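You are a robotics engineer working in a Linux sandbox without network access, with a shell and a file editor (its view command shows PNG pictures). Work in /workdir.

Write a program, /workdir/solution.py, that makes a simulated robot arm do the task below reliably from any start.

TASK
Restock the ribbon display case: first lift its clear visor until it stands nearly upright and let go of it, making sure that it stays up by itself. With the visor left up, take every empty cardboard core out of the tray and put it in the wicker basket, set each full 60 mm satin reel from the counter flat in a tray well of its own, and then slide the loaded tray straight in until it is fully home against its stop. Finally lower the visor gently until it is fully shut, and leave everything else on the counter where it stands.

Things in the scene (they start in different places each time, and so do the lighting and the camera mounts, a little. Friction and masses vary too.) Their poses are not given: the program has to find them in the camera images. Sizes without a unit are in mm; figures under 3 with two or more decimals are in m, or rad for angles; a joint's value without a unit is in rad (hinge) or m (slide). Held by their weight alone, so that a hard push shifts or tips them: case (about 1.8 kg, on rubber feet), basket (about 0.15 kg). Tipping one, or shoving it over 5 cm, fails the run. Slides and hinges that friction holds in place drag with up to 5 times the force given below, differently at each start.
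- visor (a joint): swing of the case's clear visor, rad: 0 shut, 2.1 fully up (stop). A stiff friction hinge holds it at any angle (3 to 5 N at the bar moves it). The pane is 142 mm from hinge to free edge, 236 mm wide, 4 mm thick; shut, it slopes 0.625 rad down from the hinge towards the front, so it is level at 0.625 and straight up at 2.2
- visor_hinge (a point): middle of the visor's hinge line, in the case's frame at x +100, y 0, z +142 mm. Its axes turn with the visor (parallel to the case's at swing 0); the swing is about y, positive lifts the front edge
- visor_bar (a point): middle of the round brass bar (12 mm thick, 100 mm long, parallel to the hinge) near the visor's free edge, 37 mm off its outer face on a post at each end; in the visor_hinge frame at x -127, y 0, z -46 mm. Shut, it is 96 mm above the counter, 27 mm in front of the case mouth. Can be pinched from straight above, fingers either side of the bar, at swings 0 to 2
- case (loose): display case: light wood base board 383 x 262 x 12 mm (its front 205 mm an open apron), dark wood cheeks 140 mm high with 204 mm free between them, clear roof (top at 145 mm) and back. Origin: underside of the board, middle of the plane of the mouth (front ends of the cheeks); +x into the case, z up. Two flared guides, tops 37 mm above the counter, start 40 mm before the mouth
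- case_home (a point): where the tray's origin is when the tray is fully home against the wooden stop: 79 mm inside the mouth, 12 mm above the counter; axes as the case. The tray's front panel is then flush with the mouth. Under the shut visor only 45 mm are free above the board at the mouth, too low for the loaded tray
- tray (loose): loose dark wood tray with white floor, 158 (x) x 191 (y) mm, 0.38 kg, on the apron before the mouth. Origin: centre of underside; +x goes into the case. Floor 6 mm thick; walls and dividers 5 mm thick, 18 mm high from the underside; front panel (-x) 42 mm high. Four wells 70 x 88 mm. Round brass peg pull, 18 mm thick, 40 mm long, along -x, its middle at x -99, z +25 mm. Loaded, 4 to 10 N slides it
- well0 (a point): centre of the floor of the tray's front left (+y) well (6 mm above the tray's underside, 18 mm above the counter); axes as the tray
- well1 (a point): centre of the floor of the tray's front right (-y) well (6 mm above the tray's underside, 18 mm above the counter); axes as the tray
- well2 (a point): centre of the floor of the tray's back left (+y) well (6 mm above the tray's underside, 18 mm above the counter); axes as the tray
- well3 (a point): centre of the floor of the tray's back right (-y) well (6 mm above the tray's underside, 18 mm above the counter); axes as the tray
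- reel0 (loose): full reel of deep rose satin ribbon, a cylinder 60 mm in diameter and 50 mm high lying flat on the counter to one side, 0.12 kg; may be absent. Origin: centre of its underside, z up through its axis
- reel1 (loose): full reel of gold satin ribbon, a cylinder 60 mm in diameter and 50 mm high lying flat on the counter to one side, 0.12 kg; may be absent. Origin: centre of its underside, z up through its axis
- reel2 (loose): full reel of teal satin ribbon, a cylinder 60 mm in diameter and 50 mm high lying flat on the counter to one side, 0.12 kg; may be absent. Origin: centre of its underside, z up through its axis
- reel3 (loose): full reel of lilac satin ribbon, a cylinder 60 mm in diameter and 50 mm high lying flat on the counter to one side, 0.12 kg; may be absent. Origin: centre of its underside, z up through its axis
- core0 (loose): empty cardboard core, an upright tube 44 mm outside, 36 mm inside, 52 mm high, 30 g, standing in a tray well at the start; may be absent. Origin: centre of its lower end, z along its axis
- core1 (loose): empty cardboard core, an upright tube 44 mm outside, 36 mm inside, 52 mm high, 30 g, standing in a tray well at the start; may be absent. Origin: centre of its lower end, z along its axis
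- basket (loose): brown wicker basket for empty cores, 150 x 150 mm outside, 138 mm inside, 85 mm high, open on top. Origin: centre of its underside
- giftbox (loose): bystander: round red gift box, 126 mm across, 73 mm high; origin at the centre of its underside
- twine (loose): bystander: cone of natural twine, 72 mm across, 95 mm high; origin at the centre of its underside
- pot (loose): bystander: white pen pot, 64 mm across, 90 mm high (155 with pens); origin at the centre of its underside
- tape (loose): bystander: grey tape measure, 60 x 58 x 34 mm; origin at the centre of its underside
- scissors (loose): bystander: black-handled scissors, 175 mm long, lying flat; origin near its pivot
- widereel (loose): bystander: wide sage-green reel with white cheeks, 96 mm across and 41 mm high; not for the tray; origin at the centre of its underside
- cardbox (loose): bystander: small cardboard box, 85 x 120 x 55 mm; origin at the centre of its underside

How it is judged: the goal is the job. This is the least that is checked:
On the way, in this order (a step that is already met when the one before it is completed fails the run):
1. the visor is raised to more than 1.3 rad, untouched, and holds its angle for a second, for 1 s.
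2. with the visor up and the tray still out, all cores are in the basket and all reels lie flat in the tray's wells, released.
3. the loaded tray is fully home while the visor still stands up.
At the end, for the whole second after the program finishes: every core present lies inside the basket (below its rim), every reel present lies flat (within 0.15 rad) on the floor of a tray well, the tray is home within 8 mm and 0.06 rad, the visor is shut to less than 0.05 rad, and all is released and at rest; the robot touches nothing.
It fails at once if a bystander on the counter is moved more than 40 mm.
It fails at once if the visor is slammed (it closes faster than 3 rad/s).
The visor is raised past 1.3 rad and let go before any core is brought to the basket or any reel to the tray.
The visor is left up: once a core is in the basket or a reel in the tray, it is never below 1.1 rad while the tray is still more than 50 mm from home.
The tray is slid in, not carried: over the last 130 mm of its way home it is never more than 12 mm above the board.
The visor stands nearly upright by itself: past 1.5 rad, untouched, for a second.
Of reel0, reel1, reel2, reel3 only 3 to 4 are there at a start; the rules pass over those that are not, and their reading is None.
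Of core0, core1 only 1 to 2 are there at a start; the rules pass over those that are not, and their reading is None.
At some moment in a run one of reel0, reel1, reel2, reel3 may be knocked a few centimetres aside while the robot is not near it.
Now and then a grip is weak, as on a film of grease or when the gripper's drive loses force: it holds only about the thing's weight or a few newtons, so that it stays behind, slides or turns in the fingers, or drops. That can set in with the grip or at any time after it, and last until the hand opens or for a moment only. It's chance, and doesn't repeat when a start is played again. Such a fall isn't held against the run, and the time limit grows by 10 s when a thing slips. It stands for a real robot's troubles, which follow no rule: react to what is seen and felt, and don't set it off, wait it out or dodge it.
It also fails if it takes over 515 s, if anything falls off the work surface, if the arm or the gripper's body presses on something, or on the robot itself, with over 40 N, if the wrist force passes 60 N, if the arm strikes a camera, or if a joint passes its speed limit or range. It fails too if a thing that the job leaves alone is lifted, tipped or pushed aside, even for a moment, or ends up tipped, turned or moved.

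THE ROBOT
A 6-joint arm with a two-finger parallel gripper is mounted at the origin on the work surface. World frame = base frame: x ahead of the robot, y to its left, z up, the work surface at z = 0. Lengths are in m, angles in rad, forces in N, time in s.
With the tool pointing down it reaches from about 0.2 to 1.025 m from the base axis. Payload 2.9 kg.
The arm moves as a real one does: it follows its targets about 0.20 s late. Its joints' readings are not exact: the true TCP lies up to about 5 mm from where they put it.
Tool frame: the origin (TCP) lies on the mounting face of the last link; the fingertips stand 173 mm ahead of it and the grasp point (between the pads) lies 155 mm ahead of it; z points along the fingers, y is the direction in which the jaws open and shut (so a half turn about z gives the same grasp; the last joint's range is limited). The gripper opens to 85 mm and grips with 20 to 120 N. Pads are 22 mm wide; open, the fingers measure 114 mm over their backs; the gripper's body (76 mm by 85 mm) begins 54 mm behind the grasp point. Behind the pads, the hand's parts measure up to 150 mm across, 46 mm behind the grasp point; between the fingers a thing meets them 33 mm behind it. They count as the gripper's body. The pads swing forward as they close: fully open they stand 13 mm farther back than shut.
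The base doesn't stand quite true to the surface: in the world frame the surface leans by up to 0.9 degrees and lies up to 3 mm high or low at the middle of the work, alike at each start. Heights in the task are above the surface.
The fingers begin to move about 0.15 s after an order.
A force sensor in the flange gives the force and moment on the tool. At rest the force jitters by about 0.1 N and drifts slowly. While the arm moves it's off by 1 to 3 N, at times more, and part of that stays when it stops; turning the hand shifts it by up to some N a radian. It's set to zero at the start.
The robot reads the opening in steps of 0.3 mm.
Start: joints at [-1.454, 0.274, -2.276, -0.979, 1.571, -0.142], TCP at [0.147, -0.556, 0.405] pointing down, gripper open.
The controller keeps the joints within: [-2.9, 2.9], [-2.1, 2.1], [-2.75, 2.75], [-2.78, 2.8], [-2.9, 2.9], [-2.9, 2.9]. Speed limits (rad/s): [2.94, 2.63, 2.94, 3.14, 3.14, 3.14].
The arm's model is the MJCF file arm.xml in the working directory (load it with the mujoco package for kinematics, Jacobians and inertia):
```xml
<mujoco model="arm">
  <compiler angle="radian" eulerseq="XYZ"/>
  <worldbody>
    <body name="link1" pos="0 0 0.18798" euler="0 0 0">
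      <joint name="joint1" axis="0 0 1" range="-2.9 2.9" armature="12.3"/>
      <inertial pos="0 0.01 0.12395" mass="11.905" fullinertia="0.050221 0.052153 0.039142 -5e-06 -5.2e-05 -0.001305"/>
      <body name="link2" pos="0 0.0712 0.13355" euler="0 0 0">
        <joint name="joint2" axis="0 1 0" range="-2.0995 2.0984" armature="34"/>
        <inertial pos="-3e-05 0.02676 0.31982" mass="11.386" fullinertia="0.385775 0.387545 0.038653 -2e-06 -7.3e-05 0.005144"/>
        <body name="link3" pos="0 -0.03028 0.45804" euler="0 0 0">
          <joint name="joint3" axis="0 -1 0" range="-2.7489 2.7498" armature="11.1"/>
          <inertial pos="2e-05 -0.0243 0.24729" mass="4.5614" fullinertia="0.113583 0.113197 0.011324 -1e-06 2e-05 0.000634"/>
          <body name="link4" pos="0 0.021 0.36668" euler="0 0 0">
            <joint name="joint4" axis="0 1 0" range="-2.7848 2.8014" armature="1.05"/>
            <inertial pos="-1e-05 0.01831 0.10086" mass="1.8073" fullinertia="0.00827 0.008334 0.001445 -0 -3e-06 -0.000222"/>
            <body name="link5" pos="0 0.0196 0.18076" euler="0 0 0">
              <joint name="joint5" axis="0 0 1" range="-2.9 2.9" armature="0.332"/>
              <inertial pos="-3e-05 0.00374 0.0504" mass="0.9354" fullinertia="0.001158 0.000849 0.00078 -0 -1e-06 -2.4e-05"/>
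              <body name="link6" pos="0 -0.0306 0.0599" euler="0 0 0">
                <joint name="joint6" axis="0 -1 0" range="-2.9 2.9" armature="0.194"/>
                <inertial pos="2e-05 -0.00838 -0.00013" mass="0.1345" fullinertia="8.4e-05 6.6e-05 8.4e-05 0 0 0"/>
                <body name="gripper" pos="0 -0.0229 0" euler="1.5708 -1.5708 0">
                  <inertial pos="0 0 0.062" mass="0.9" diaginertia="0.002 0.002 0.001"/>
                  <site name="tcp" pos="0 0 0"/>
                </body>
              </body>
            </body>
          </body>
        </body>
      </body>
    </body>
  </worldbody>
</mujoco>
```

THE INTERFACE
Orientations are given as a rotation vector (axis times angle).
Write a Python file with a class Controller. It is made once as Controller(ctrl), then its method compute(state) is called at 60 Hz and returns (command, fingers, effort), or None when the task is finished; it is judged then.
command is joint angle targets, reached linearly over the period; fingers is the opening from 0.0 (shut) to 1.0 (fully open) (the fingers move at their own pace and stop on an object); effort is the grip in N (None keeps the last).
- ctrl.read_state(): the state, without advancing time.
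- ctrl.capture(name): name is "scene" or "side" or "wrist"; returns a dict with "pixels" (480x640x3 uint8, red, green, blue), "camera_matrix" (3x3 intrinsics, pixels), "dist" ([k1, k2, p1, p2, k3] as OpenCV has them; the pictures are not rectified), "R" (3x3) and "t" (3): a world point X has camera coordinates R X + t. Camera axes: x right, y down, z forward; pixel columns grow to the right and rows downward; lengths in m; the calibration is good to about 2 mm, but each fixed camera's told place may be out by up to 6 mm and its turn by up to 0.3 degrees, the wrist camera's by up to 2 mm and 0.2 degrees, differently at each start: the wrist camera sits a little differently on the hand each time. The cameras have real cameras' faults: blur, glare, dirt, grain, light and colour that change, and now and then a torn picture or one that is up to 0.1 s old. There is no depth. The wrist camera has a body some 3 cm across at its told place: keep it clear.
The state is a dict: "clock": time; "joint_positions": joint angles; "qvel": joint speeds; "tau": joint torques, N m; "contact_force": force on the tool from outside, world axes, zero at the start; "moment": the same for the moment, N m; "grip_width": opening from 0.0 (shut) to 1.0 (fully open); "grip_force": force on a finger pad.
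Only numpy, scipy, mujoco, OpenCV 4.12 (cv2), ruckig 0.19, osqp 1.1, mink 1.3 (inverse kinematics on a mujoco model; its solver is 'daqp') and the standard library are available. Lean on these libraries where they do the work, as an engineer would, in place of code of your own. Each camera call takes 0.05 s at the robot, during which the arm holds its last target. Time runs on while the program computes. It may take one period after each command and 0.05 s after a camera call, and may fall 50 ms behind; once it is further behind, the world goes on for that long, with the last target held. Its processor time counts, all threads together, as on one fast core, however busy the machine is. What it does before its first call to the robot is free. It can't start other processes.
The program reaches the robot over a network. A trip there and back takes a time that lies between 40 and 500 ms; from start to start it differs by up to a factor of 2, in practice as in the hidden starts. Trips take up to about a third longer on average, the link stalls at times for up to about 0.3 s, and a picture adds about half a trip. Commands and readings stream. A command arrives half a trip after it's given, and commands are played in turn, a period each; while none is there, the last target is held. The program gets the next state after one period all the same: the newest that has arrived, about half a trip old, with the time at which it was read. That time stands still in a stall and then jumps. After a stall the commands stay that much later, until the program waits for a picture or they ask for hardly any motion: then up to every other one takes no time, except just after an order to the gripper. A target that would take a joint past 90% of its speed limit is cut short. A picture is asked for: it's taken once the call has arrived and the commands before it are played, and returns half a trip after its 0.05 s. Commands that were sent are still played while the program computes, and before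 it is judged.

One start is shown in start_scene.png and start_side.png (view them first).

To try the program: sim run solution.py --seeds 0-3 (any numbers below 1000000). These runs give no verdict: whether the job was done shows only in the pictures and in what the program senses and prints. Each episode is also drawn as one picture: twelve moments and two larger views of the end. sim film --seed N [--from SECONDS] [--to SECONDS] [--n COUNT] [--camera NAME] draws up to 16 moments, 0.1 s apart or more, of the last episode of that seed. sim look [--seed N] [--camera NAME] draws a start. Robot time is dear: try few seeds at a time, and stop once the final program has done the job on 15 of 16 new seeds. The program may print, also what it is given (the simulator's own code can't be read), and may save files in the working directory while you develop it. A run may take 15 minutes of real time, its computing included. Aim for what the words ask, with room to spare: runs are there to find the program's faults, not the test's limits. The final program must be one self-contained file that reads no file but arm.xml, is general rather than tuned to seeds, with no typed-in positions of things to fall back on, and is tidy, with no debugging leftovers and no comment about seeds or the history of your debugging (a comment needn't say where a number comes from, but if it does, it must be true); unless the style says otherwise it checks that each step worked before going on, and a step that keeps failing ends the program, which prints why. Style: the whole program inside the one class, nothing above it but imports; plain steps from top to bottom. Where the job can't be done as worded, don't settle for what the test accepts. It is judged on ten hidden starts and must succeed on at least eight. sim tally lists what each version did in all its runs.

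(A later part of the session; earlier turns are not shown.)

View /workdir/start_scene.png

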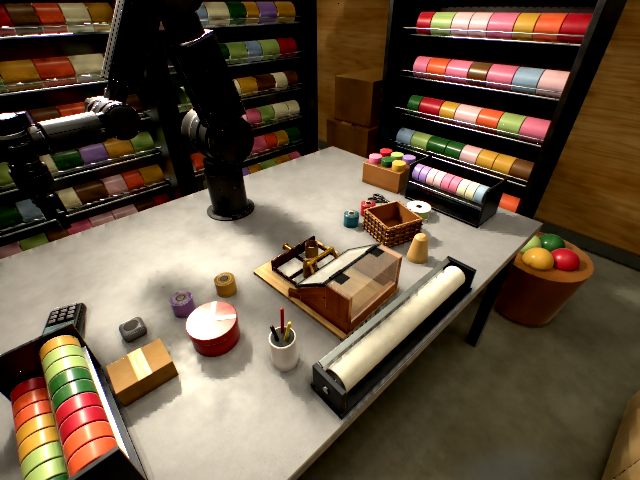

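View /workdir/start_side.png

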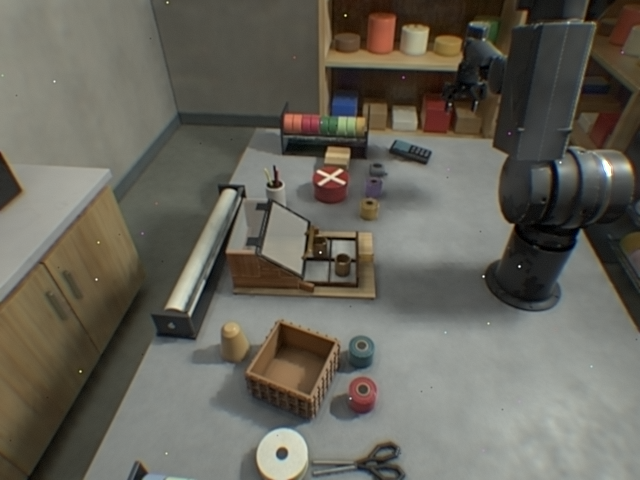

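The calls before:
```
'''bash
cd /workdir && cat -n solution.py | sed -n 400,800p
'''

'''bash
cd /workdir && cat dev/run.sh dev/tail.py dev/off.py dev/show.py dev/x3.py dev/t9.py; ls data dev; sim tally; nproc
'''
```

```text
   400	        point, turn = self.on_bar(self.swing)
   401	        if (yield from self.reach_in(point - turn.apply([0, 0, 0.008]), turn, 0.03)):
   402	            rest, near = self.force(10), min(self.swing, 0.07)
   403	            blocked = lambda: np.linalg.norm(self.force() - rest) > 22
   404	            yield from self.move(self.on_bar(self.swing)[0], turn, 0.015 if self.swing > near else 0.002, blocked)
   405	            if not (yield from self.follow(self.on_bar, self.swing, near, 0.25, blocked)):
   406	                felt = yield from self.follow(self.on_bar, near, -0.07, 0.011, lambda: (self.force() - rest)[2] > 13)
   407	                self.note("shut", felt, self.force() - rest)  #DEV
   408	        yield from self.back_out(0.05)
   409	
   410	    # ------------------------------------------------------------------ handling reels and cores
   411	
   412	    def hunt(self, kind):
   413	        """Look all over the counter for things that are not where they belong."""
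   414	        self.opening = self.FULL_OPENING
   415	        yield from self.move(np.r_[self.point[:2], 0.36], self.turn)
   416	        places = [(x, y) for x in (0.38, 0.56) for y in (-0.36, -0.12, 0.12, 0.36)]
   417	        while places:
   418	            place = min(places, key=lambda place: np.linalg.norm(self.point[:2] - place))
   419	            places.remove(place)
   420	            shot = yield from self.look_from([*place, 0.36], self.facing(0.0, 0.1))
   421	            found = [thing for thing in self.spot(kind, [shot], 0.006)
   422	                     if not self.is_seated(thing) and np.abs(self.within(self.basket, thing[:3])[:2]).max() > 0.075]
   423	            if found:
   424	                return found
   425	        return []
   426	
   427	    def pick(self, kind, thing, neighbours):
   428	        """Measure a reel or core from two heights, grip it and lift it. True if it came along."""
   429	        self.opening = kind["diameter"] + 0.016
   430	        yaw = self.grasp_yaw(thing, neighbours)
   431	        turn = self.facing(yaw)
   432	        shots = [(yield from self.look_from(self.at(np.r_[thing[:3], yaw, 0, 0], [-0.03, 0, 0.18]), turn))]
   433	        found = self.spot(kind, shots, thing[2] - kind["height"] / 2, thing, 0.025)
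   434	        if not found:
   435	            return False
   436	        shots.append((yield from self.look_from(found[0][:3] + 0.075 * self.UP, turn)))
   437	        thing, support = self.fit_pose(shots, kind["edges"], found[0], [0.01, 0.01, 0.01, 0, 0, 0])
   438	        self.note("thing", thing, support, yaw)  #DEV
   439	        blocked = yield from self.probe(thing[:3] + self.HOLD * self.UP, 0.04, 6)
   440	        if not blocked:
   441	            yield from self.set_fingers(0.0)
   442	            self.note("grip", self.width())  #DEV
   443	        if blocked or abs(self.width() - kind["diameter"]) > 0.005:
   444	            yield from self.set_fingers(kind["diameter"] + 0.016)
   445	            yield from self.back_out(0.12)
   446	            return False
   447	        self.picked_at = self.point, turn
   448	        yield from self.move(np.r_[self.point[:2], self.CARRY], turn, 0.1)
   449	        return True
   450	
   451	    def grasp_yaw(self, thing, neighbours):
   452	        """The turn of the hand that keeps it farthest from known obstacles and from clutter in the last picture."""
   453	        seated = [self.moved(self.tray, self.WELLS[index]) for index in self.filled_wells]
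   454	        obstacles = np.vstack([self.placed(self.basket_edges, self.basket), self.placed(self.case_rims, self.case),
   455	                               self.placed(self.panel_edge, self.tray)]
   456	                              + [self.placed(self.ring(0.03, 0.025, self.VIVID), pose) for pose in neighbours]
   457	                              + [self.placed(self.ring(0.03, 0.05, self.VIVID), pose) for pose in seated])[:, :3]
   458	        clutter = cv2.blur(cv2.Canny(self.last_shot["pixels"], 60, 120), (5, 5))
   459	        landing = np.array([[x, side * (self.opening / 2 + y), 0.005] for side in (1, -1)
   460	                            for x in np.linspace(-0.014, 0.014, 7) for y in np.linspace(0.004, 0.02, 5)])
   461	
   462	        def cost(yaw):
   463	            frame = np.r_[thing[:3], yaw, 0, 0]
   464	            local = self.within(frame, obstacles)
   465	            local = local[local[:, 2] > self.HOLD - self.FINGERTIP]
   466	            size = np.where(local[:, 2:] > self.HOLD + 0.035, [0.022, 0.033], [0.014, 0.015]) + (0, self.opening / 2)
   467	            gap = np.linalg.norm(np.maximum(np.abs(local[:, :2]) - size, 0), axis=1).min(initial=0.015)
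   468	            busy = self.sample(clutter, self.project(self.last_shot, self.at(frame, landing))[None]).mean()
   469	            return 0.002 * abs(yaw - self.tray[3]) + 0.0002 * min(busy, 25) - gap
   470	
   471	        return min(np.arange(-1.5, 1.51, 0.1), key=cost)
   472	
   473	    def holding(self):
   474	        return self.opening == 0 and self.width() > 0.035
   475	
   476	    def carry(self, point, turn):
   477	        """Move with a thing in the fingers, but stop if it drops."""
   478	        yield from self.move(point, turn, 0.18, lambda: not self.holding())
   479	
   480	    def lower(self, seat, stages):
   481	        """Go down to each (height above the seat, speed) in turn. True if contact was felt on the way."""
   482	        yield from self.settle()
   483	        for height, speed in stages:
   484	            if (yield from self.probe(seat + height * self.UP, speed, 3)):
   485	                return True
   486	        return False
   487	
   488	    def gate(self, towards, height):
   489	        """A waypoint beside the apron, so that the camera passes clear of the raised visor."""
   490	        side = np.sign(self.within(self.case, towards)[1])
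   491	        return np.r_[self.at(self.case, [-0.12, 0.2 * side, 0])[:2], height]
   492	
   493	    # ------------------------------------------------------------------ arm and gripper
   494	
   495	    @staticmethod
   496	    def facing(yaw, tilt=0.0):
   497	        """Hand pointing down with its camera side towards `yaw`; `tilt` swings the fingertips that way."""
   498	        return Rotation.from_euler("ZYX", [yaw, -tilt, np.pi])
   499	
   500	    def hand_pose(self, arm):
   501	        frame = arm.get_transform_frame_to_world("tcp", "site")
   502	        turn = Rotation.from_matrix(frame.rotation().as_matrix())
   503	        return frame.translation() + turn.apply([0, 0, self.GRASP_POINT]), turn
   504	
   505	    def sensed_point(self):
   506	        self.sensed_arm.update(np.array(self.state["joint_positions"]))
   507	        return self.hand_pose(self.sensed_arm)[0]
   508	
   509	    def force(self, count=4):
   510	        return np.mean(self.forces[-count:], axis=0)
   511	
   512	    def width(self):
   513	        return self.state["grip_width"] * self.FULL_OPENING
   514	
   515	    def aim(self, point, turn):
   516	        """Step the joint targets towards a hand pose, well within the speed limits."""
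   517	        matrix = turn.as_matrix()
   518	        flange = point - self.GRASP_POINT * matrix[:, 2]
   519	        self.ik_task.set_target(mink.SE3.from_rotation_and_translation(mink.SO3.from_matrix(matrix), flange))
   520	        for _ in range(2):
   521	            step = mink.solve_ik(self.arm, [self.ik_task], 1.0, "daqp", damping=1e-6)
   522	            self.arm.integrate_inplace(step / max(1.0, np.abs(step).max() / 0.017), 1.0)
   523	        self.point, self.turn = point, turn
   524	
   525	    def follow(self, path, start, end, speed, stop=None):
   526	        """Run through the hand poses path(start) to path(end). True if `stop` cut it short."""
   527	        request, timing = ruckig.InputParameter(1), ruckig.Trajectory(1)
   528	        request.current_position, request.target_position = [start], [end]
   529	        request.max_velocity, request.max_acceleration, request.max_jerk = [speed], [0.9], [7.0]
   530	        ruckig.Ruckig(1).calculate(request, timing)
   531	        for time in np.arange(0, timing.duration, self.PERIOD):
   532	            if stop and stop():
   533	                return True
   534	            self.aim(*path(timing.at_time(min(time + self.PERIOD, timing.duration))[0][0]))
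   535	            yield
   536	        return False
   537	
   538	    def move(self, point, turn, speed=0.35, stop=None):
   539	        """Straight line to a hand pose. True if `stop` cut it short."""
   540	        start, shift = self.point, np.array(point) - self.point
   541	        first, spin = self.turn, (turn * self.turn.inv()).as_rotvec()
   542	        length = max(np.linalg.norm(shift), 0.22 * np.linalg.norm(spin), 1e-6)
   543	        path = lambda s: (start + s / length * shift, Rotation.from_rotvec(s / length * spin) * first)
   544	        return (yield from self.follow(path, 0.0, length, speed, stop))
   545	
   546	    def settle(self, stop=None):
   547	        """Wait for the arm to catch up with its target. True if `stop` cut it short."""
   548	        for tick in range(80):
   549	            if stop and stop():
   550	                return True
   551	            arrived = np.linalg.norm(self.sensed_point() - self.point) < 0.001
   552	            if tick > 10 and arrived and np.abs(self.state["qvel"]).max() < 0.02:
   553	                break
   554	            self.aim(self.point, self.turn)
   555	            yield
   556	        return False
   557	
   558	    def probe(self, point, speed, limit):
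   559	        """Move to a point unless a force of `limit` resists; if so, ease off and return True."""
   560	        rest, way = self.force(10), (point - self.point) / np.linalg.norm(point - self.point)
   561	        touch = lambda: (rest - self.force()) @ way > limit
   562	        hit = (yield from self.move(point, self.turn, speed, touch)) or (yield from self.settle(touch))
   563	        if hit:
   564	            yield from self.move(self.sensed_point(), self.turn)
   565	        return hit
   566	
   567	    def reach_in(self, point, turn, distance):
   568	        """Come from above, then along the fingers over the last `distance`. True if nothing was in the way."""
   569	        outside = point - turn.apply([0, 0, distance])
   570	        yield from self.move(np.r_[outside[:2], max(self.point[2], outside[2])], turn)
   571	        yield from self.move(outside, turn)
   572	        yield from self.settle()
   573	        return not (yield from self.probe(point, 0.035, 6))
   574	
   575	    def back_out(self, distance):
   576	        yield from self.move(self.point - self.turn.apply([0, 0, distance]), self.turn, 0.12)
   577	
   578	    def set_fingers(self, opening):
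   579	        """Order an opening and wait until the fingers have stopped."""
   580	        self.opening = opening
   581	        begun, widths = self.state["clock"], []
   582	        while self.state["clock"] - begun < 2.5:
   583	            widths.append(self.width())
   584	            if abs(widths[-1] - widths[0]) > 0.002 and np.ptp(widths[-15:]) < 0.0005:
   585	                break
   586	            yield
   587	
   588	    # ------------------------------------------------------------------ frames
   589	
   590	    @staticmethod
   591	    def rotation(pose):
   592	        return Rotation.from_euler("ZYX", pose[3:]).as_matrix()
   593	
   594	    def at(self, pose, local):
   595	        return np.asarray(local) @ self.rotation(pose).T + pose[:3]
   596	
   597	    def within(self, pose, point):
   598	        return (point - pose[:3]) @ self.rotation(pose)
   599	
   600	    def moved(self, pose, local):
   601	        return np.r_[self.at(pose, local), pose[3:]]
   602	
   603	    def hinge_pose(self, swing):
   604	        return np.r_[self.HINGE, 0, swing, 0]
   605	
   606	    def bar_point(self, swing):
   607	        return self.at(self.case, self.at(self.hinge_pose(swing), self.BAR))
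   608	
   609	    # ------------------------------------------------------------------ outlines
   610	    # An outline has one row per edge point: place (3), direction (3), the way down the side face
   611	    # below the edge (3), radius if the edge is the flank of a rod (1), colour cue (4).
   612	    # Seen from the camera, the cue is higher to the left of the direction.
   613	
   614	    @staticmethod
   615	    def line(a, b, cue, drop=0.0, radius=0.0):
   616	        a, b = np.array(a, float), np.array(b, float)
   617	        length = np.linalg.norm(b - a)
   618	        count = round(length / 0.005)
   619	        points = a + np.outer((np.arange(count) + 0.5) / count, b - a)
   620	        return np.c_[points, np.tile([*(b - a) / length, 0, 0, -drop, radius, *cue], (count, 1))]
   621	
   622	    @staticmethod
   623	    def ring(radius, z, cue, drop=0.0):
   624	        angle = np.linspace(0, 2 * np.pi, 32, endpoint=False)
   625	        c, s = np.cos(angle), np.sin(angle)
   626	        return np.c_[radius * c, radius * s, np.full(32, z), -s, c, np.tile([0, 0, 0, -drop, 0, *cue], (32, 1))]
   627	
   628	    def chain(self, corners, z, cue, drop=0.0):
   629	        return np.vstack([self.line((*a, z), (*b, z), cue, drop) for a, b in zip(corners, corners[1:])])
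   630	
   631	    def rod(self, a, b, radius, cue):
   632	        return np.vstack([self.line(a, b, cue, radius=radius), self.line(b, a, cue, radius=radius)])
   633	
   634	    def placed(self, edges, pose):
   635	        vectors = edges[:, :9].reshape(-1, 3, 3) @ self.rotation(pose).T
   636	        vectors[:, 0] += pose[:3]
   637	        return np.c_[vectors.reshape(-1, 9), edges[:, 9:]]
   638	
   639	    def build_outlines(self):
   640	        square = np.array([(1, 1), (-1, 1), (-1, -1), (1, -1), (1, 1)])
   641	        apron = [(-0.05, 0.131), (-0.205, 0.131), (-0.205, -0.131), (-0.05, -0.131)]
   642	        self.board_edges = self.chain(apron, 0.012, self.WARM, 0.012)
   643	        self.case_rims = np.vstack([part for s in (1, -1) for y in (0.104 * s, 0.116 * s) for part in (
   644	            self.line((-0.04, y + 0.014 * s, 0.037), (0, y, 0.037), self.WARM),
   645	            self.line((0, y, 0.06), (0.1, y, 0.14), self.WARM))])
   646	
   647	        tip, side = np.array([-0.1175, 0, -0.0823]), np.array([0, 0.1193, 0])
   648	        pane = [0.15 * tip + side, tip + side, tip - side, 0.15 * tip - side]
   649	        self.bar_edges = self.rod(self.BAR + (0, 0.045, 0), self.BAR - (0, 0.045, 0), 0.006, self.WARM)
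   650	        self.visor_edges = np.vstack([self.bar_edges] + [self.line(a, b, -self.BRIGHT) for a, b in zip(pane, pane[1:])])
   651	
   652	        self.panel_edge = self.chain([(-0.079, 0.095), (-0.079, -0.095)], 0.042, -self.BRIGHT, 0.042)
   653	        tray = [self.panel_edge]
   654	        for well in self.WELLS:
   655	            corners = well[:2] + square[[1, 0, 3, 2, 1]] * (0.035, 0.044)
   656	            front = 0.042 if well[0] < 0 else 0.018
   657	            tray += [self.chain(corners[:4], 0.018, self.RED, 0.012), self.chain(corners[3:], front, self.RED, front - 0.006)]
   658	        tray += [self.chain(s * square[:2] * (0.06, 0.0955), 0.018, -self.BRIGHT, 0.018) for s in (1, -1)]
   659	        self.tray_edges = np.vstack(tray)
   660	
   661	        self.basket_edges = np.vstack([self.chain(0.076 * square, 0.085, self.WARM),
   662	                                       self.chain(0.069 * square, 0.085, -self.BRIGHT)])
   663	        self.reel = {"diameter": 0.060, "height": 0.050, "belief": 0.55, "face": self.ring(0.026, 0.025, self.VIVID)[:, :3],
   664	                     "edges": np.vstack([self.ring(0.0112, 0.025, -(self.BRIGHT + self.WARM) / 2),
   665	                                         self.ring(0.0295, 0.025, self.VIVID)])}
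   666	        self.core = {"diameter": 0.044, "height": 0.052, "belief": 0.45, "face": self.ring(0.020, 0.026, self.VIVID)[:, :3],
   667	                     "edges": np.vstack([self.ring(0.018, 0.026, -self.BRIGHT), self.ring(0.022, 0.026, self.WARM, 0.052)])}
   668	
   669	    # ------------------------------------------------------------------ vision
   670	
   671	    def look_from(self, point, turn):
   672	        yield from self.move(point, turn)
   673	        for _ in range(36):
   674	            self.aim(self.point, self.turn)
   675	            yield
   676	        return self.snap()
   677	
   678	    def snap(self):
   679	        """A wrist picture with its colour cues, and a mask of the pixels that the fingers leave clear."""
   680	        shot = self.last_shot = self.ctrl.capture("wrist")
   681	        smooth = cv2.GaussianBlur(cv2.medianBlur(shot["pixels"], 3).astype(np.float32), (0, 0), 0.8)
   682	        r, g, b = cv2.split(np.log(smooth + 30))
   683	        shot["cues"] = cv2.merge([r, g, b, cv2.max(cv2.max(r, g), b) - cv2.min(cv2.min(r, g), b)])
   684	        shot["clear"] = np.zeros(r.shape, np.uint8)
   685	        shot["clear"][4:-4, 4:-4] = 1
   686	        inset = int(2000 * (self.FULL_OPENING - self.width()))
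   687	        shot["clear"][340 - inset // 2:, :200 + inset] = 0
   688	        shot["clear"][340 - inset // 2:, 525 - inset:] = 0
   689	        shot["hand"] = self.turn.as_matrix()
   690	        shot["eye"] = -shot["R"].T @ shot["t"] - shot["hand"] @ self.camera_error
   691	        return shot
   692	
   693	    @staticmethod
   694	    def project(shot, points):
   695	        local = (points - shot["eye"]) @ shot["R"].T
   696	        flat = local[..., :2] / np.maximum(local[..., 2:], 0.01)
   697	        r2 = np.minimum((flat ** 2).sum(-1, keepdims=True), 2.0)
   698	        k, matrix = shot["dist"], shot["camera_matrix"]
   699	        return flat * (1 + k[0] * r2 + k[1] * r2 ** 2) * np.diag(matrix)[:2] + matrix[:2, 2]
   700	
   701	    @staticmethod
   702	    def sample(image, pixels):
   703	        return cv2.remap(image, pixels.astype(np.float32), None, cv2.INTER_LINEAR)
   704	
   705	    @staticmethod
   706	    def silhouette(edges, eye):
   707	        """Where the edges show from `eye`: on the flank of a rod, at the foot of a side face that is in view."""
   708	        points, drops = edges[:, :3], edges[:, 6:9]
   709	        outward = np.cross(edges[:, 3:6], eye - points)
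   710	        outward /= np.linalg.norm(outward, axis=1, keepdims=True)
   711	        return points + edges[:, 9:10] * outward + drops * ((outward * drops).sum(axis=1, keepdims=True) > 0)
   712	
   713	    def search(self, shot, edges, centre, reach, yaws=(0.0,), count=1):
   714	        """Slide an outline over a top-down resampling of the picture; return the best (score, pose) pairs."""
   715	        cell, eye, top = 0.002, shot["eye"], centre[2] + np.median(edges[:, 2])
   716	        half = int(np.linalg.norm(edges[:, :2], axis=1).max() / cell) + 12
   717	        span = int(reach / cell)
   718	        axis = cell * np.arange(-span - half, span + half + 1)
   719	        x, y = np.meshgrid(centre[0] + axis, centre[1] + axis)
   720	        pixels = self.project(shot, np.dstack([x, y, np.full_like(x, top)]))
   721	        plan = cv2.GaussianBlur(self.sample(shot["cues"], pixels), (0, 0), 0.7)
   722	        clear = cv2.erode(self.sample(shot["clear"], pixels), np.ones((5, 5), np.uint8))
   723	        cues, cue_of_edge = np.unique(edges[:, 10:], axis=0, return_inverse=True)
   724	        fields = []
   725	        for cue in cues:
   726	            gy, gx = np.gradient(plan @ cue.astype(np.float32))
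   727	            field = np.dstack([gx, gy]) * (clear / (np.hypot(gx, gy) + 0.04))[..., None]
   728	            fields.append(cv2.GaussianBlur(field, (0, 0), 0.7))
   729	        scores = []
   730	        for yaw in yaws:
   731	            world = self.placed(edges, np.r_[centre[:3], yaw, 0, 0])
   732	            rays = self.silhouette(world, eye) - eye
   733	            spots = eye[:2] + rays[:, :2] * (top - eye[2]) / rays[:, 2:]
   734	            col, row = np.clip(np.rint((spots - centre[:2]) / cell).astype(int) + half, 0, 2 * half).T
   735	            stencils = np.zeros((len(cues), 2 * half + 1, 2 * half + 1, 2), np.float32)
   736	            np.add.at(stencils, (cue_of_edge, row, col), np.c_[-world[:, 4], world[:, 3]] / len(edges))
   737	            scores.append(sum(cv2.matchTemplate(field, stencil, cv2.TM_CCORR) for field, stencil in zip(fields, stencils)))
   738	        scores, found = np.array(scores), []
   739	        for _ in range(count):
   740	            turn, row, col = np.unravel_index(scores.argmax(), scores.shape)
   741	            place = centre[:3] + cell * np.array([col - span, row - span, 0])
   742	            found.append((scores[turn, row, col], np.r_[place, yaws[turn], 0, 0]))
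   743	            scores[:, max(row - 15, 0):row + 16, max(col - 15, 0):col + 16] = -1
   744	        return found
   745	
   746	    def match(self, shot, edges, reach):
   747	        """For each edge point, the strongest step in its cue within `reach` pixels across the edge."""
   748	        points = self.silhouette(edges, shot["eye"])
   749	        pixels = self.project(shot, points)
   750	        along = self.project(shot, points + 0.001 * edges[:, 3:6]) - pixels
   751	        normals = np.c_[-along[:, 1], along[:, 0]] / (np.linalg.norm(along, axis=1, keepdims=True) + 1e-9)
   752	        offsets = np.arange(-reach - 1.5, reach + 1.6, 0.25)
   753	        probes = pixels[:, None] + offsets[:, None] * normals[:, None]
   754	        visible = self.sample(shot["clear"], probes).all(axis=1)
   755	        profile = np.einsum("npc,nc->np", self.sample(shot["cues"], probes), edges[:, 10:])
   756	        fall, offsets = profile[:, :-12] - profile[:, 12:], offsets[6:-6]
   757	        best = (fall * (1 - 0.3 * (offsets / reach) ** 2)).argmax(axis=1)
   758	        strength = fall[np.arange(len(best)), best]
   759	        good = visible & (strength > 0.06) & (best > 0) & (best < len(offsets) - 1)
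   760	        return pixels + offsets[best, None] * normals, normals, good * np.clip(strength / 0.2, 0, 1), visible
   761	
   762	    def support(self, shots, edges, reach):
   763	        """Share of an outline that the pictures bear out."""
   764	        _, _, weights, visible = zip(*(self.match(shot, edges, reach) for shot in shots))
   765	        return np.sum(weights) / max(np.sum(visible), 0.45 * np.size(visible))
   766	
   767	    def fit(self, shots, outline, start, slack):
   768	        """Fit outline(values) to the pictures; `slack` is how far each value may be off. Return values and support."""
   769	        start, slack = np.array(start, float), np.array(slack, float)
   770	        basis = np.diag(slack)[slack > 0]
   771	        step = np.zeros(len(basis))
   772	
   773	        def misses(step):
   774	            edges = outline(start + step @ basis)
   775	            terms = [step]
   776	            for shot, (hits, normals, weights, _) in zip(shots, matches):
   777	                terms.append(weights * ((self.project(shot, self.silhouette(edges, shot["eye"])) - hits) * normals).sum(axis=1))
   778	            return np.concatenate(terms)
   779	
   780	        for reach in (9, 5, 3):
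   781	            matches = [self.match(shot, outline(start + step @ basis), reach) for shot in shots]
   782	            step = least_squares(misses, step, loss="cauchy", f_scale=reach / 4, max_nfev=8).x
   783	        values = start + step @ basis
   784	        return values, self.support(shots, outline(values), 2.5)
   785	
   786	    def fit_pose(self, shots, edges, start, slack):
   787	        return self.fit(shots, lambda pose: self.placed(edges, pose), start, slack)
   788	
   789	    def relocate(self, shot, edges, pose, reach, turn):
   790	        """Find again a thing that may have slid by `reach` and turned by `turn`."""
   791	        _, guess = self.search(shot, edges, pose, reach, pose[3] + np.arange(-turn, turn + 0.001, 0.02))[0]
   792	        return self.fit_pose([shot], edges, np.r_[guess[:4], pose[4:]], [0.01, 0.01, 0, 0.05, 0, 0])
   793	
   794	    def evenness(self, shot, points):
   795	        """Share of the points that show one and the same colour."""
   796	        pixels = self.project(shot, points)[None]
   797	        tints = np.diff(self.sample(shot["cues"], pixels)[0, :, :3])
   798	        usual = np.median(tints, axis=0)
   799	        alike = np.linalg.norm(tints - usual, axis=1) < 0.04 + 0.25 * np.linalg.norm(usual)
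   800	        return np.mean(alike * self.sample(shot["clear"], pixels)[0])
```

```text
#!/bin/bash
cd /workdir; cat solution.py dev/tail.py $2 > dev/dbg.py; sim run dev/dbg.py --seeds $1

import pickle, os, sys
np.set_printoptions(precision=4, suppress=True, linewidth=200)
Base = Controller
class Controller(Base):
    def __init__(s, ctrl):
        s.log=[]; s.pics=[]; s.notes=[]; s.saved=0; s.dirty=False; s.fn=f'data/run_{os.getpid()}.pkl'; open(s.fn,'wb').close(); print('LOG',s.fn)
        super().__init__(ctrl)
    def note(s,*a):
        t=f"{s.state['clock']:6.1f} "+' '.join(f'{x:.3f}' if isinstance(x,(float,np.floating)) else str(x) for x in a)
        s.notes.append(t)
        if not a[0].startswith(' '): print(t)
    def snap(s,*a,**k):
        sh=super().snap(*a,**k); sh['clock']=s.state['clock']; sh['width']=s.width(); sh['point']=s.point; sh['drawn']=[]; s.pics.append(sh); s.dirty=True; sh['id']=len(s.pics); return sh
    def fit(s,shots,outline,*a,**k):
        r=super().fit(shots,outline,*a,**k)
        for sh in shots: s.notes.append((sh['id'],s.project(sh,s.silhouette(outline(r[0]),sh['eye'])),r[1]))
        return r
    def dump(s,final=False):
        k=len(s.pics) if final else max(s.saved,len(s.pics)-3)
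        with open(s.fn,'ab') as f:
            pickle.dump(dict(log=s.log,pics=[{a:(cv2.imencode('.jpg',b,[1,96,cv2.IMWRITE_JPEG_SAMPLING_FACTOR,cv2.IMWRITE_JPEG_SAMPLING_FACTOR_444])[1] if a=='pixels' else b) for a,b in p.items() if a not in ('cues','clear')} for p in s.pics[s.saved:]],first=s.saved,notes=s.notes),f) if s.dirty or final else pickle.dump(dict(log=s.log,pics=[],first=0,notes=s.notes),f)
        if s.dirty: s.saved=len(s.pics)
        s.log=[]; s.notes=[]; s.dirty=False
    def compute(s,st):
        try: r=super().compute(st)
        except Exception:
            import traceback; print(traceback.format_exc()); r=None
        if r is None: s.dump(True); return None
        if len(s.log)>=15: s.dump()
        s.log.append(np.r_[st['clock'],s.point,s.sensed_point(),st['contact_force'],s.width(),st['grip_force'],s.opening,st['joint_positions'],st['moment'],s.arm.q,st['tau']])
        return r
import sys; sys.path.insert(0,'/workdir')
import numpy as np, solution, cv2
from ld import load
from mont import mont
from scipy.spatial.transform import Rotation
np.set_printoptions(precision=4,suppress=True,linewidth=200)
class Fake:
    def capture(s,n): return dict(s.sh)
class C(solution.Controller):
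    def note(s,*a): print('   ',*(f'{x:.3f}' if isinstance(x,float) else x for x in a))
    def use(s,sh):
        s.ctrl.sh=sh; s.state=dict(grip_width=sh['width']/.085,clock=0); s.point=sh['point']; s.turn=Rotation.from_matrix(sh['hand'])
        r=s.snap(); r['eye']=sh['eye']; r['dbg']=sh['pixels'].copy(); return r
    def draw(s,sh,e,col=(0,255,0)):
        for u in s.project(sh,s.silhouette(e,sh['eye'])):
            if abs(u).max()<2000: cv2.circle(sh['dbg'],tuple(np.rint(u*8).astype(int)),10,col,-1,cv2.LINE_AA,3)
def new(): return C(Fake())
def run(g):
    try:
        while True: next(g)
    except StopIteration as e: return e.value
import pickle,sys,cv2,numpy as np
from mont import mont
from ld import load
D=load(sys.argv[1])
if sys.argv[2]=='p':
    t0,t1=map(float,sys.argv[3:5]); I=[]
    for s in D['pics']:
        if t0<=s['clock']<=t1:
            im=s['pixels'].copy()
            if len(sys.argv)<6:
              for uv,su in s['drawn']:
                for u in uv:
                    if abs(u).max()<2000: cv2.circle(im,tuple(np.rint(u*8).astype(int)),8,(0,255,0) if su>.5 else (255,0,0),-1,cv2.LINE_AA,3)
            cv2.putText(im,f"{s['clock']:.1f}",(5,25),0,.8,(255,255,0),2); I.append(im)
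    if len(I)>12: mont([cv2.resize(i,(400,300),interpolation=cv2.INTER_AREA) for i in I],5,'data/m.png')
    else: mont(I,3,'data/m.png')
elif sys.argv[2]=='n':
    t0,t1=map(float,sys.argv[3:5]); print('\n'.join(n for n in D['notes'] if t0<=float(n.split()[0])<=t1))
else:
    t0,t1,k=map(float,sys.argv[3:6]); L=D['log']; L=L[(L[:,0]>=t0)&(L[:,0]<=t1)][::int(k)]
    for r in L: print(f'{r[0]:6.2f} cmd',*(f'{1e3*x:6.1f}' for x in r[1:4]),'act',*(f'{1e3*x:6.1f}' for x in r[4:7]),'F',*(f'{x:5.1f}' for x in r[7:10]),f'w {r[10]*1e3:.1f} g {r[11]:.1f} o {r[12]*1e3:.0f}')
    def job(s):
        s.arm.update(np.array(s.state["joint_positions"]))
        s.point, s.turn = s.hand_pose(s.arm)
        yield from s.survey(); yield from s.raise_visor()
        rng=np.random.default_rng(int(abs(s.case[0])*1e5))
        def drop(goal,turn):
            goal=np.r_[goal[:2],s.point[2]]; n=[int(rng.uniform(.3,1.)*np.linalg.norm(goal-s.point)/.18*60)]
            def st():
                n[0]-=1
                if n[0]==20: s.opening=s.width()+.003
                return n[0]<0
            yield from s.move(goal,turn,.18,st); yield from s.settle(); s.opening=.085
            p=s.point.copy()
            yield from s.move(np.r_[p[:2],.3],s.turn)
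            yield from s.look_from(np.r_[p[:2]-(.04,0),.3],s.facing(0,.1)); s.note('DROPPED',p)
            yield from s.look_from(np.r_[p[:2]-(.04,0),.2],s.facing(0,.1))
        for k in range(2):
            cores=yield from s.find_cores(False)
            if cores and (yield from s.pick(s.core,cores[0],cores[1:])): yield from drop(s.gate(s.basket[:3],0),s.turn)
        for side in (1,-1):
            shot = yield from s.look_from([0.41, 0.33 * side, 0.36], s.facing(0.0, 0.2))
            reels=sorted([r for r in s.spot(s.reel,[shot],0.) if abs(r[1])>.22],key=lambda r:abs(r[1]))
            for r in reels:
                if (yield from s.pick(s.reel,r,[x for x in reels if x is not r])): yield from drop(s.at(s.tray,s.WELLS[rng.integers(4)]),s.facing(s.tray[3]))
import sys,cv2,numpy as np
from ld import load; from mont import mont
I=[]
for n in sys.argv[1:]:
    D=load(n)
    for t in [float(x.split()[0]) for x in D['notes'] if 'DROPPED' in x]:
        p=min(D['pics'],key=lambda p:abs(p['clock']-t)); im=cv2.resize(p['pixels'],(480,360),interpolation=cv2.INTER_AREA); cv2.putText(im,f'{n} {t}',(5,20),0,.6,(255,255,0),2); I.append(im)
mont(I,4,'data/m.png')
data:
R.pkl
core.png
id.npy
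m.png
m0.png
m1.png
m2.png
m3.png
m4.png
reel.png
run_10716.pkl
run_10718.pkl
run_10720.pkl
run_13849.pkl
run_13850.pkl
run_13852.pkl
run_13853.pkl
run_15346.pkl
run_15347.pkl
run_15348.pkl
run_15349.pkl
run_17363.pkl
run_17959.pkl
run_17961.pkl
run_17962.pkl
run_17963.pkl
run_21861.pkl
run_22556.pkl
run_22557.pkl
run_22560.pkl
run_22561.pkl
run_23192.pkl
run_23195.pkl
run_23198.pkl
run_23203.pkl
run_2341.pkl
run_2342.pkl
run_2343.pkl
run_2350.pkl
run_23825.pkl
run_23828.pkl
run_23831.pkl
run_23834.pkl
run_28382.pkl
run_28384.pkl
run_28385.pkl
run_28386.pkl
run_31657.pkl
run_31658.pkl
run_31659.pkl
run_31660.pkl
run_32391.pkl
run_32394.pkl
run_32395.pkl
run_32397.pkl
run_5611.pkl
run_5614.pkl
run_5616.pkl
run_5617.pkl
shots_1799218005260_2243.pkl
shots_1799218007112_2242.pkl
shots_1799218007467_2244.pkl
shots_1799218007828_2239.pkl
shots_1799218033199_4447.pkl

dev:
bp.py
chk.py
dbg.py
ld.py
mont.py
off.py
p0.py
p1.py
run.sh
show.py
t1.py
t2.py
t3.py
t4.py
t5.py
t6.py
t7.py
t8.py
t9.py
tail.py
v1.py
vis.py
x1.py
x2.py
x3.py
versions 1-3: 7 runs
version 4, dev/dbg.py: 3 runs, on seeds 1-3; peak wrist force 32 N, highest fall 0 mm, largest shift of a thing to be left alone 0 mm
version 5, dev/dbg.py: 4 runs, on seeds 1-4; peak wrist force 32 N, highest fall 5 mm, largest shift of a thing to be left alone 0 mm
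version 6, dev/dbg.py: 1 runs, on seeds 2; peak wrist force 2 N, highest fall 0 mm, largest shift of a thing to be left alone 0 mm
version 7, dev/dbg.py: 4 runs, on seeds 1-4; peak wrist force 60 N, highest fall 0 mm, largest shift of a thing to be left alone 0 mm
version 8, dev/dbg.py: 1 runs, on seeds 4; peak wrist force 57 N, highest fall 0 mm, largest shift of a thing to be left alone 0 mm
version 9, dev/dbg.py: 12 runs, on seeds 5-16; peak wrist force 19 N, highest fall 0 mm, largest shift of a thing to be left alone 0 mm
version 10, dev/dbg.py: 4 runs, on seeds 1-3,13; peak wrist force 62 N, highest fall 0 mm, largest shift of a thing to be left alone 0 mm
version 11, dev/dbg.py: 4 runs, on seeds 1-3,13; peak wrist force 20 N, highest fall 0 mm, largest shift of a thing to be left alone 0 mm
version 12, dev/dbg.py: 4 runs, on seeds 1-4; peak wrist force 53 N, highest fall 10 mm, largest shift of a thing to be left alone 0 mm
version 13, dev/dbg.py: 4 runs, on seeds 5-8; peak wrist force 35 N, highest fall 10 mm, largest shift of a thing to be left alone 0 mm
version 14, dev/dbg.py: 4 runs, on seeds 2,4,6,8; peak wrist force 37 N, highest fall 0 mm, largest shift of a thing to be left alone 0 mm
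version 15, dev/dbg.py: 4 runs, on seeds 8-11; peak wrist force 23 N, highest fall 70 mm, largest shift of a thing to be left alone 0 mm
The program as it stands hasn't run.
4
```

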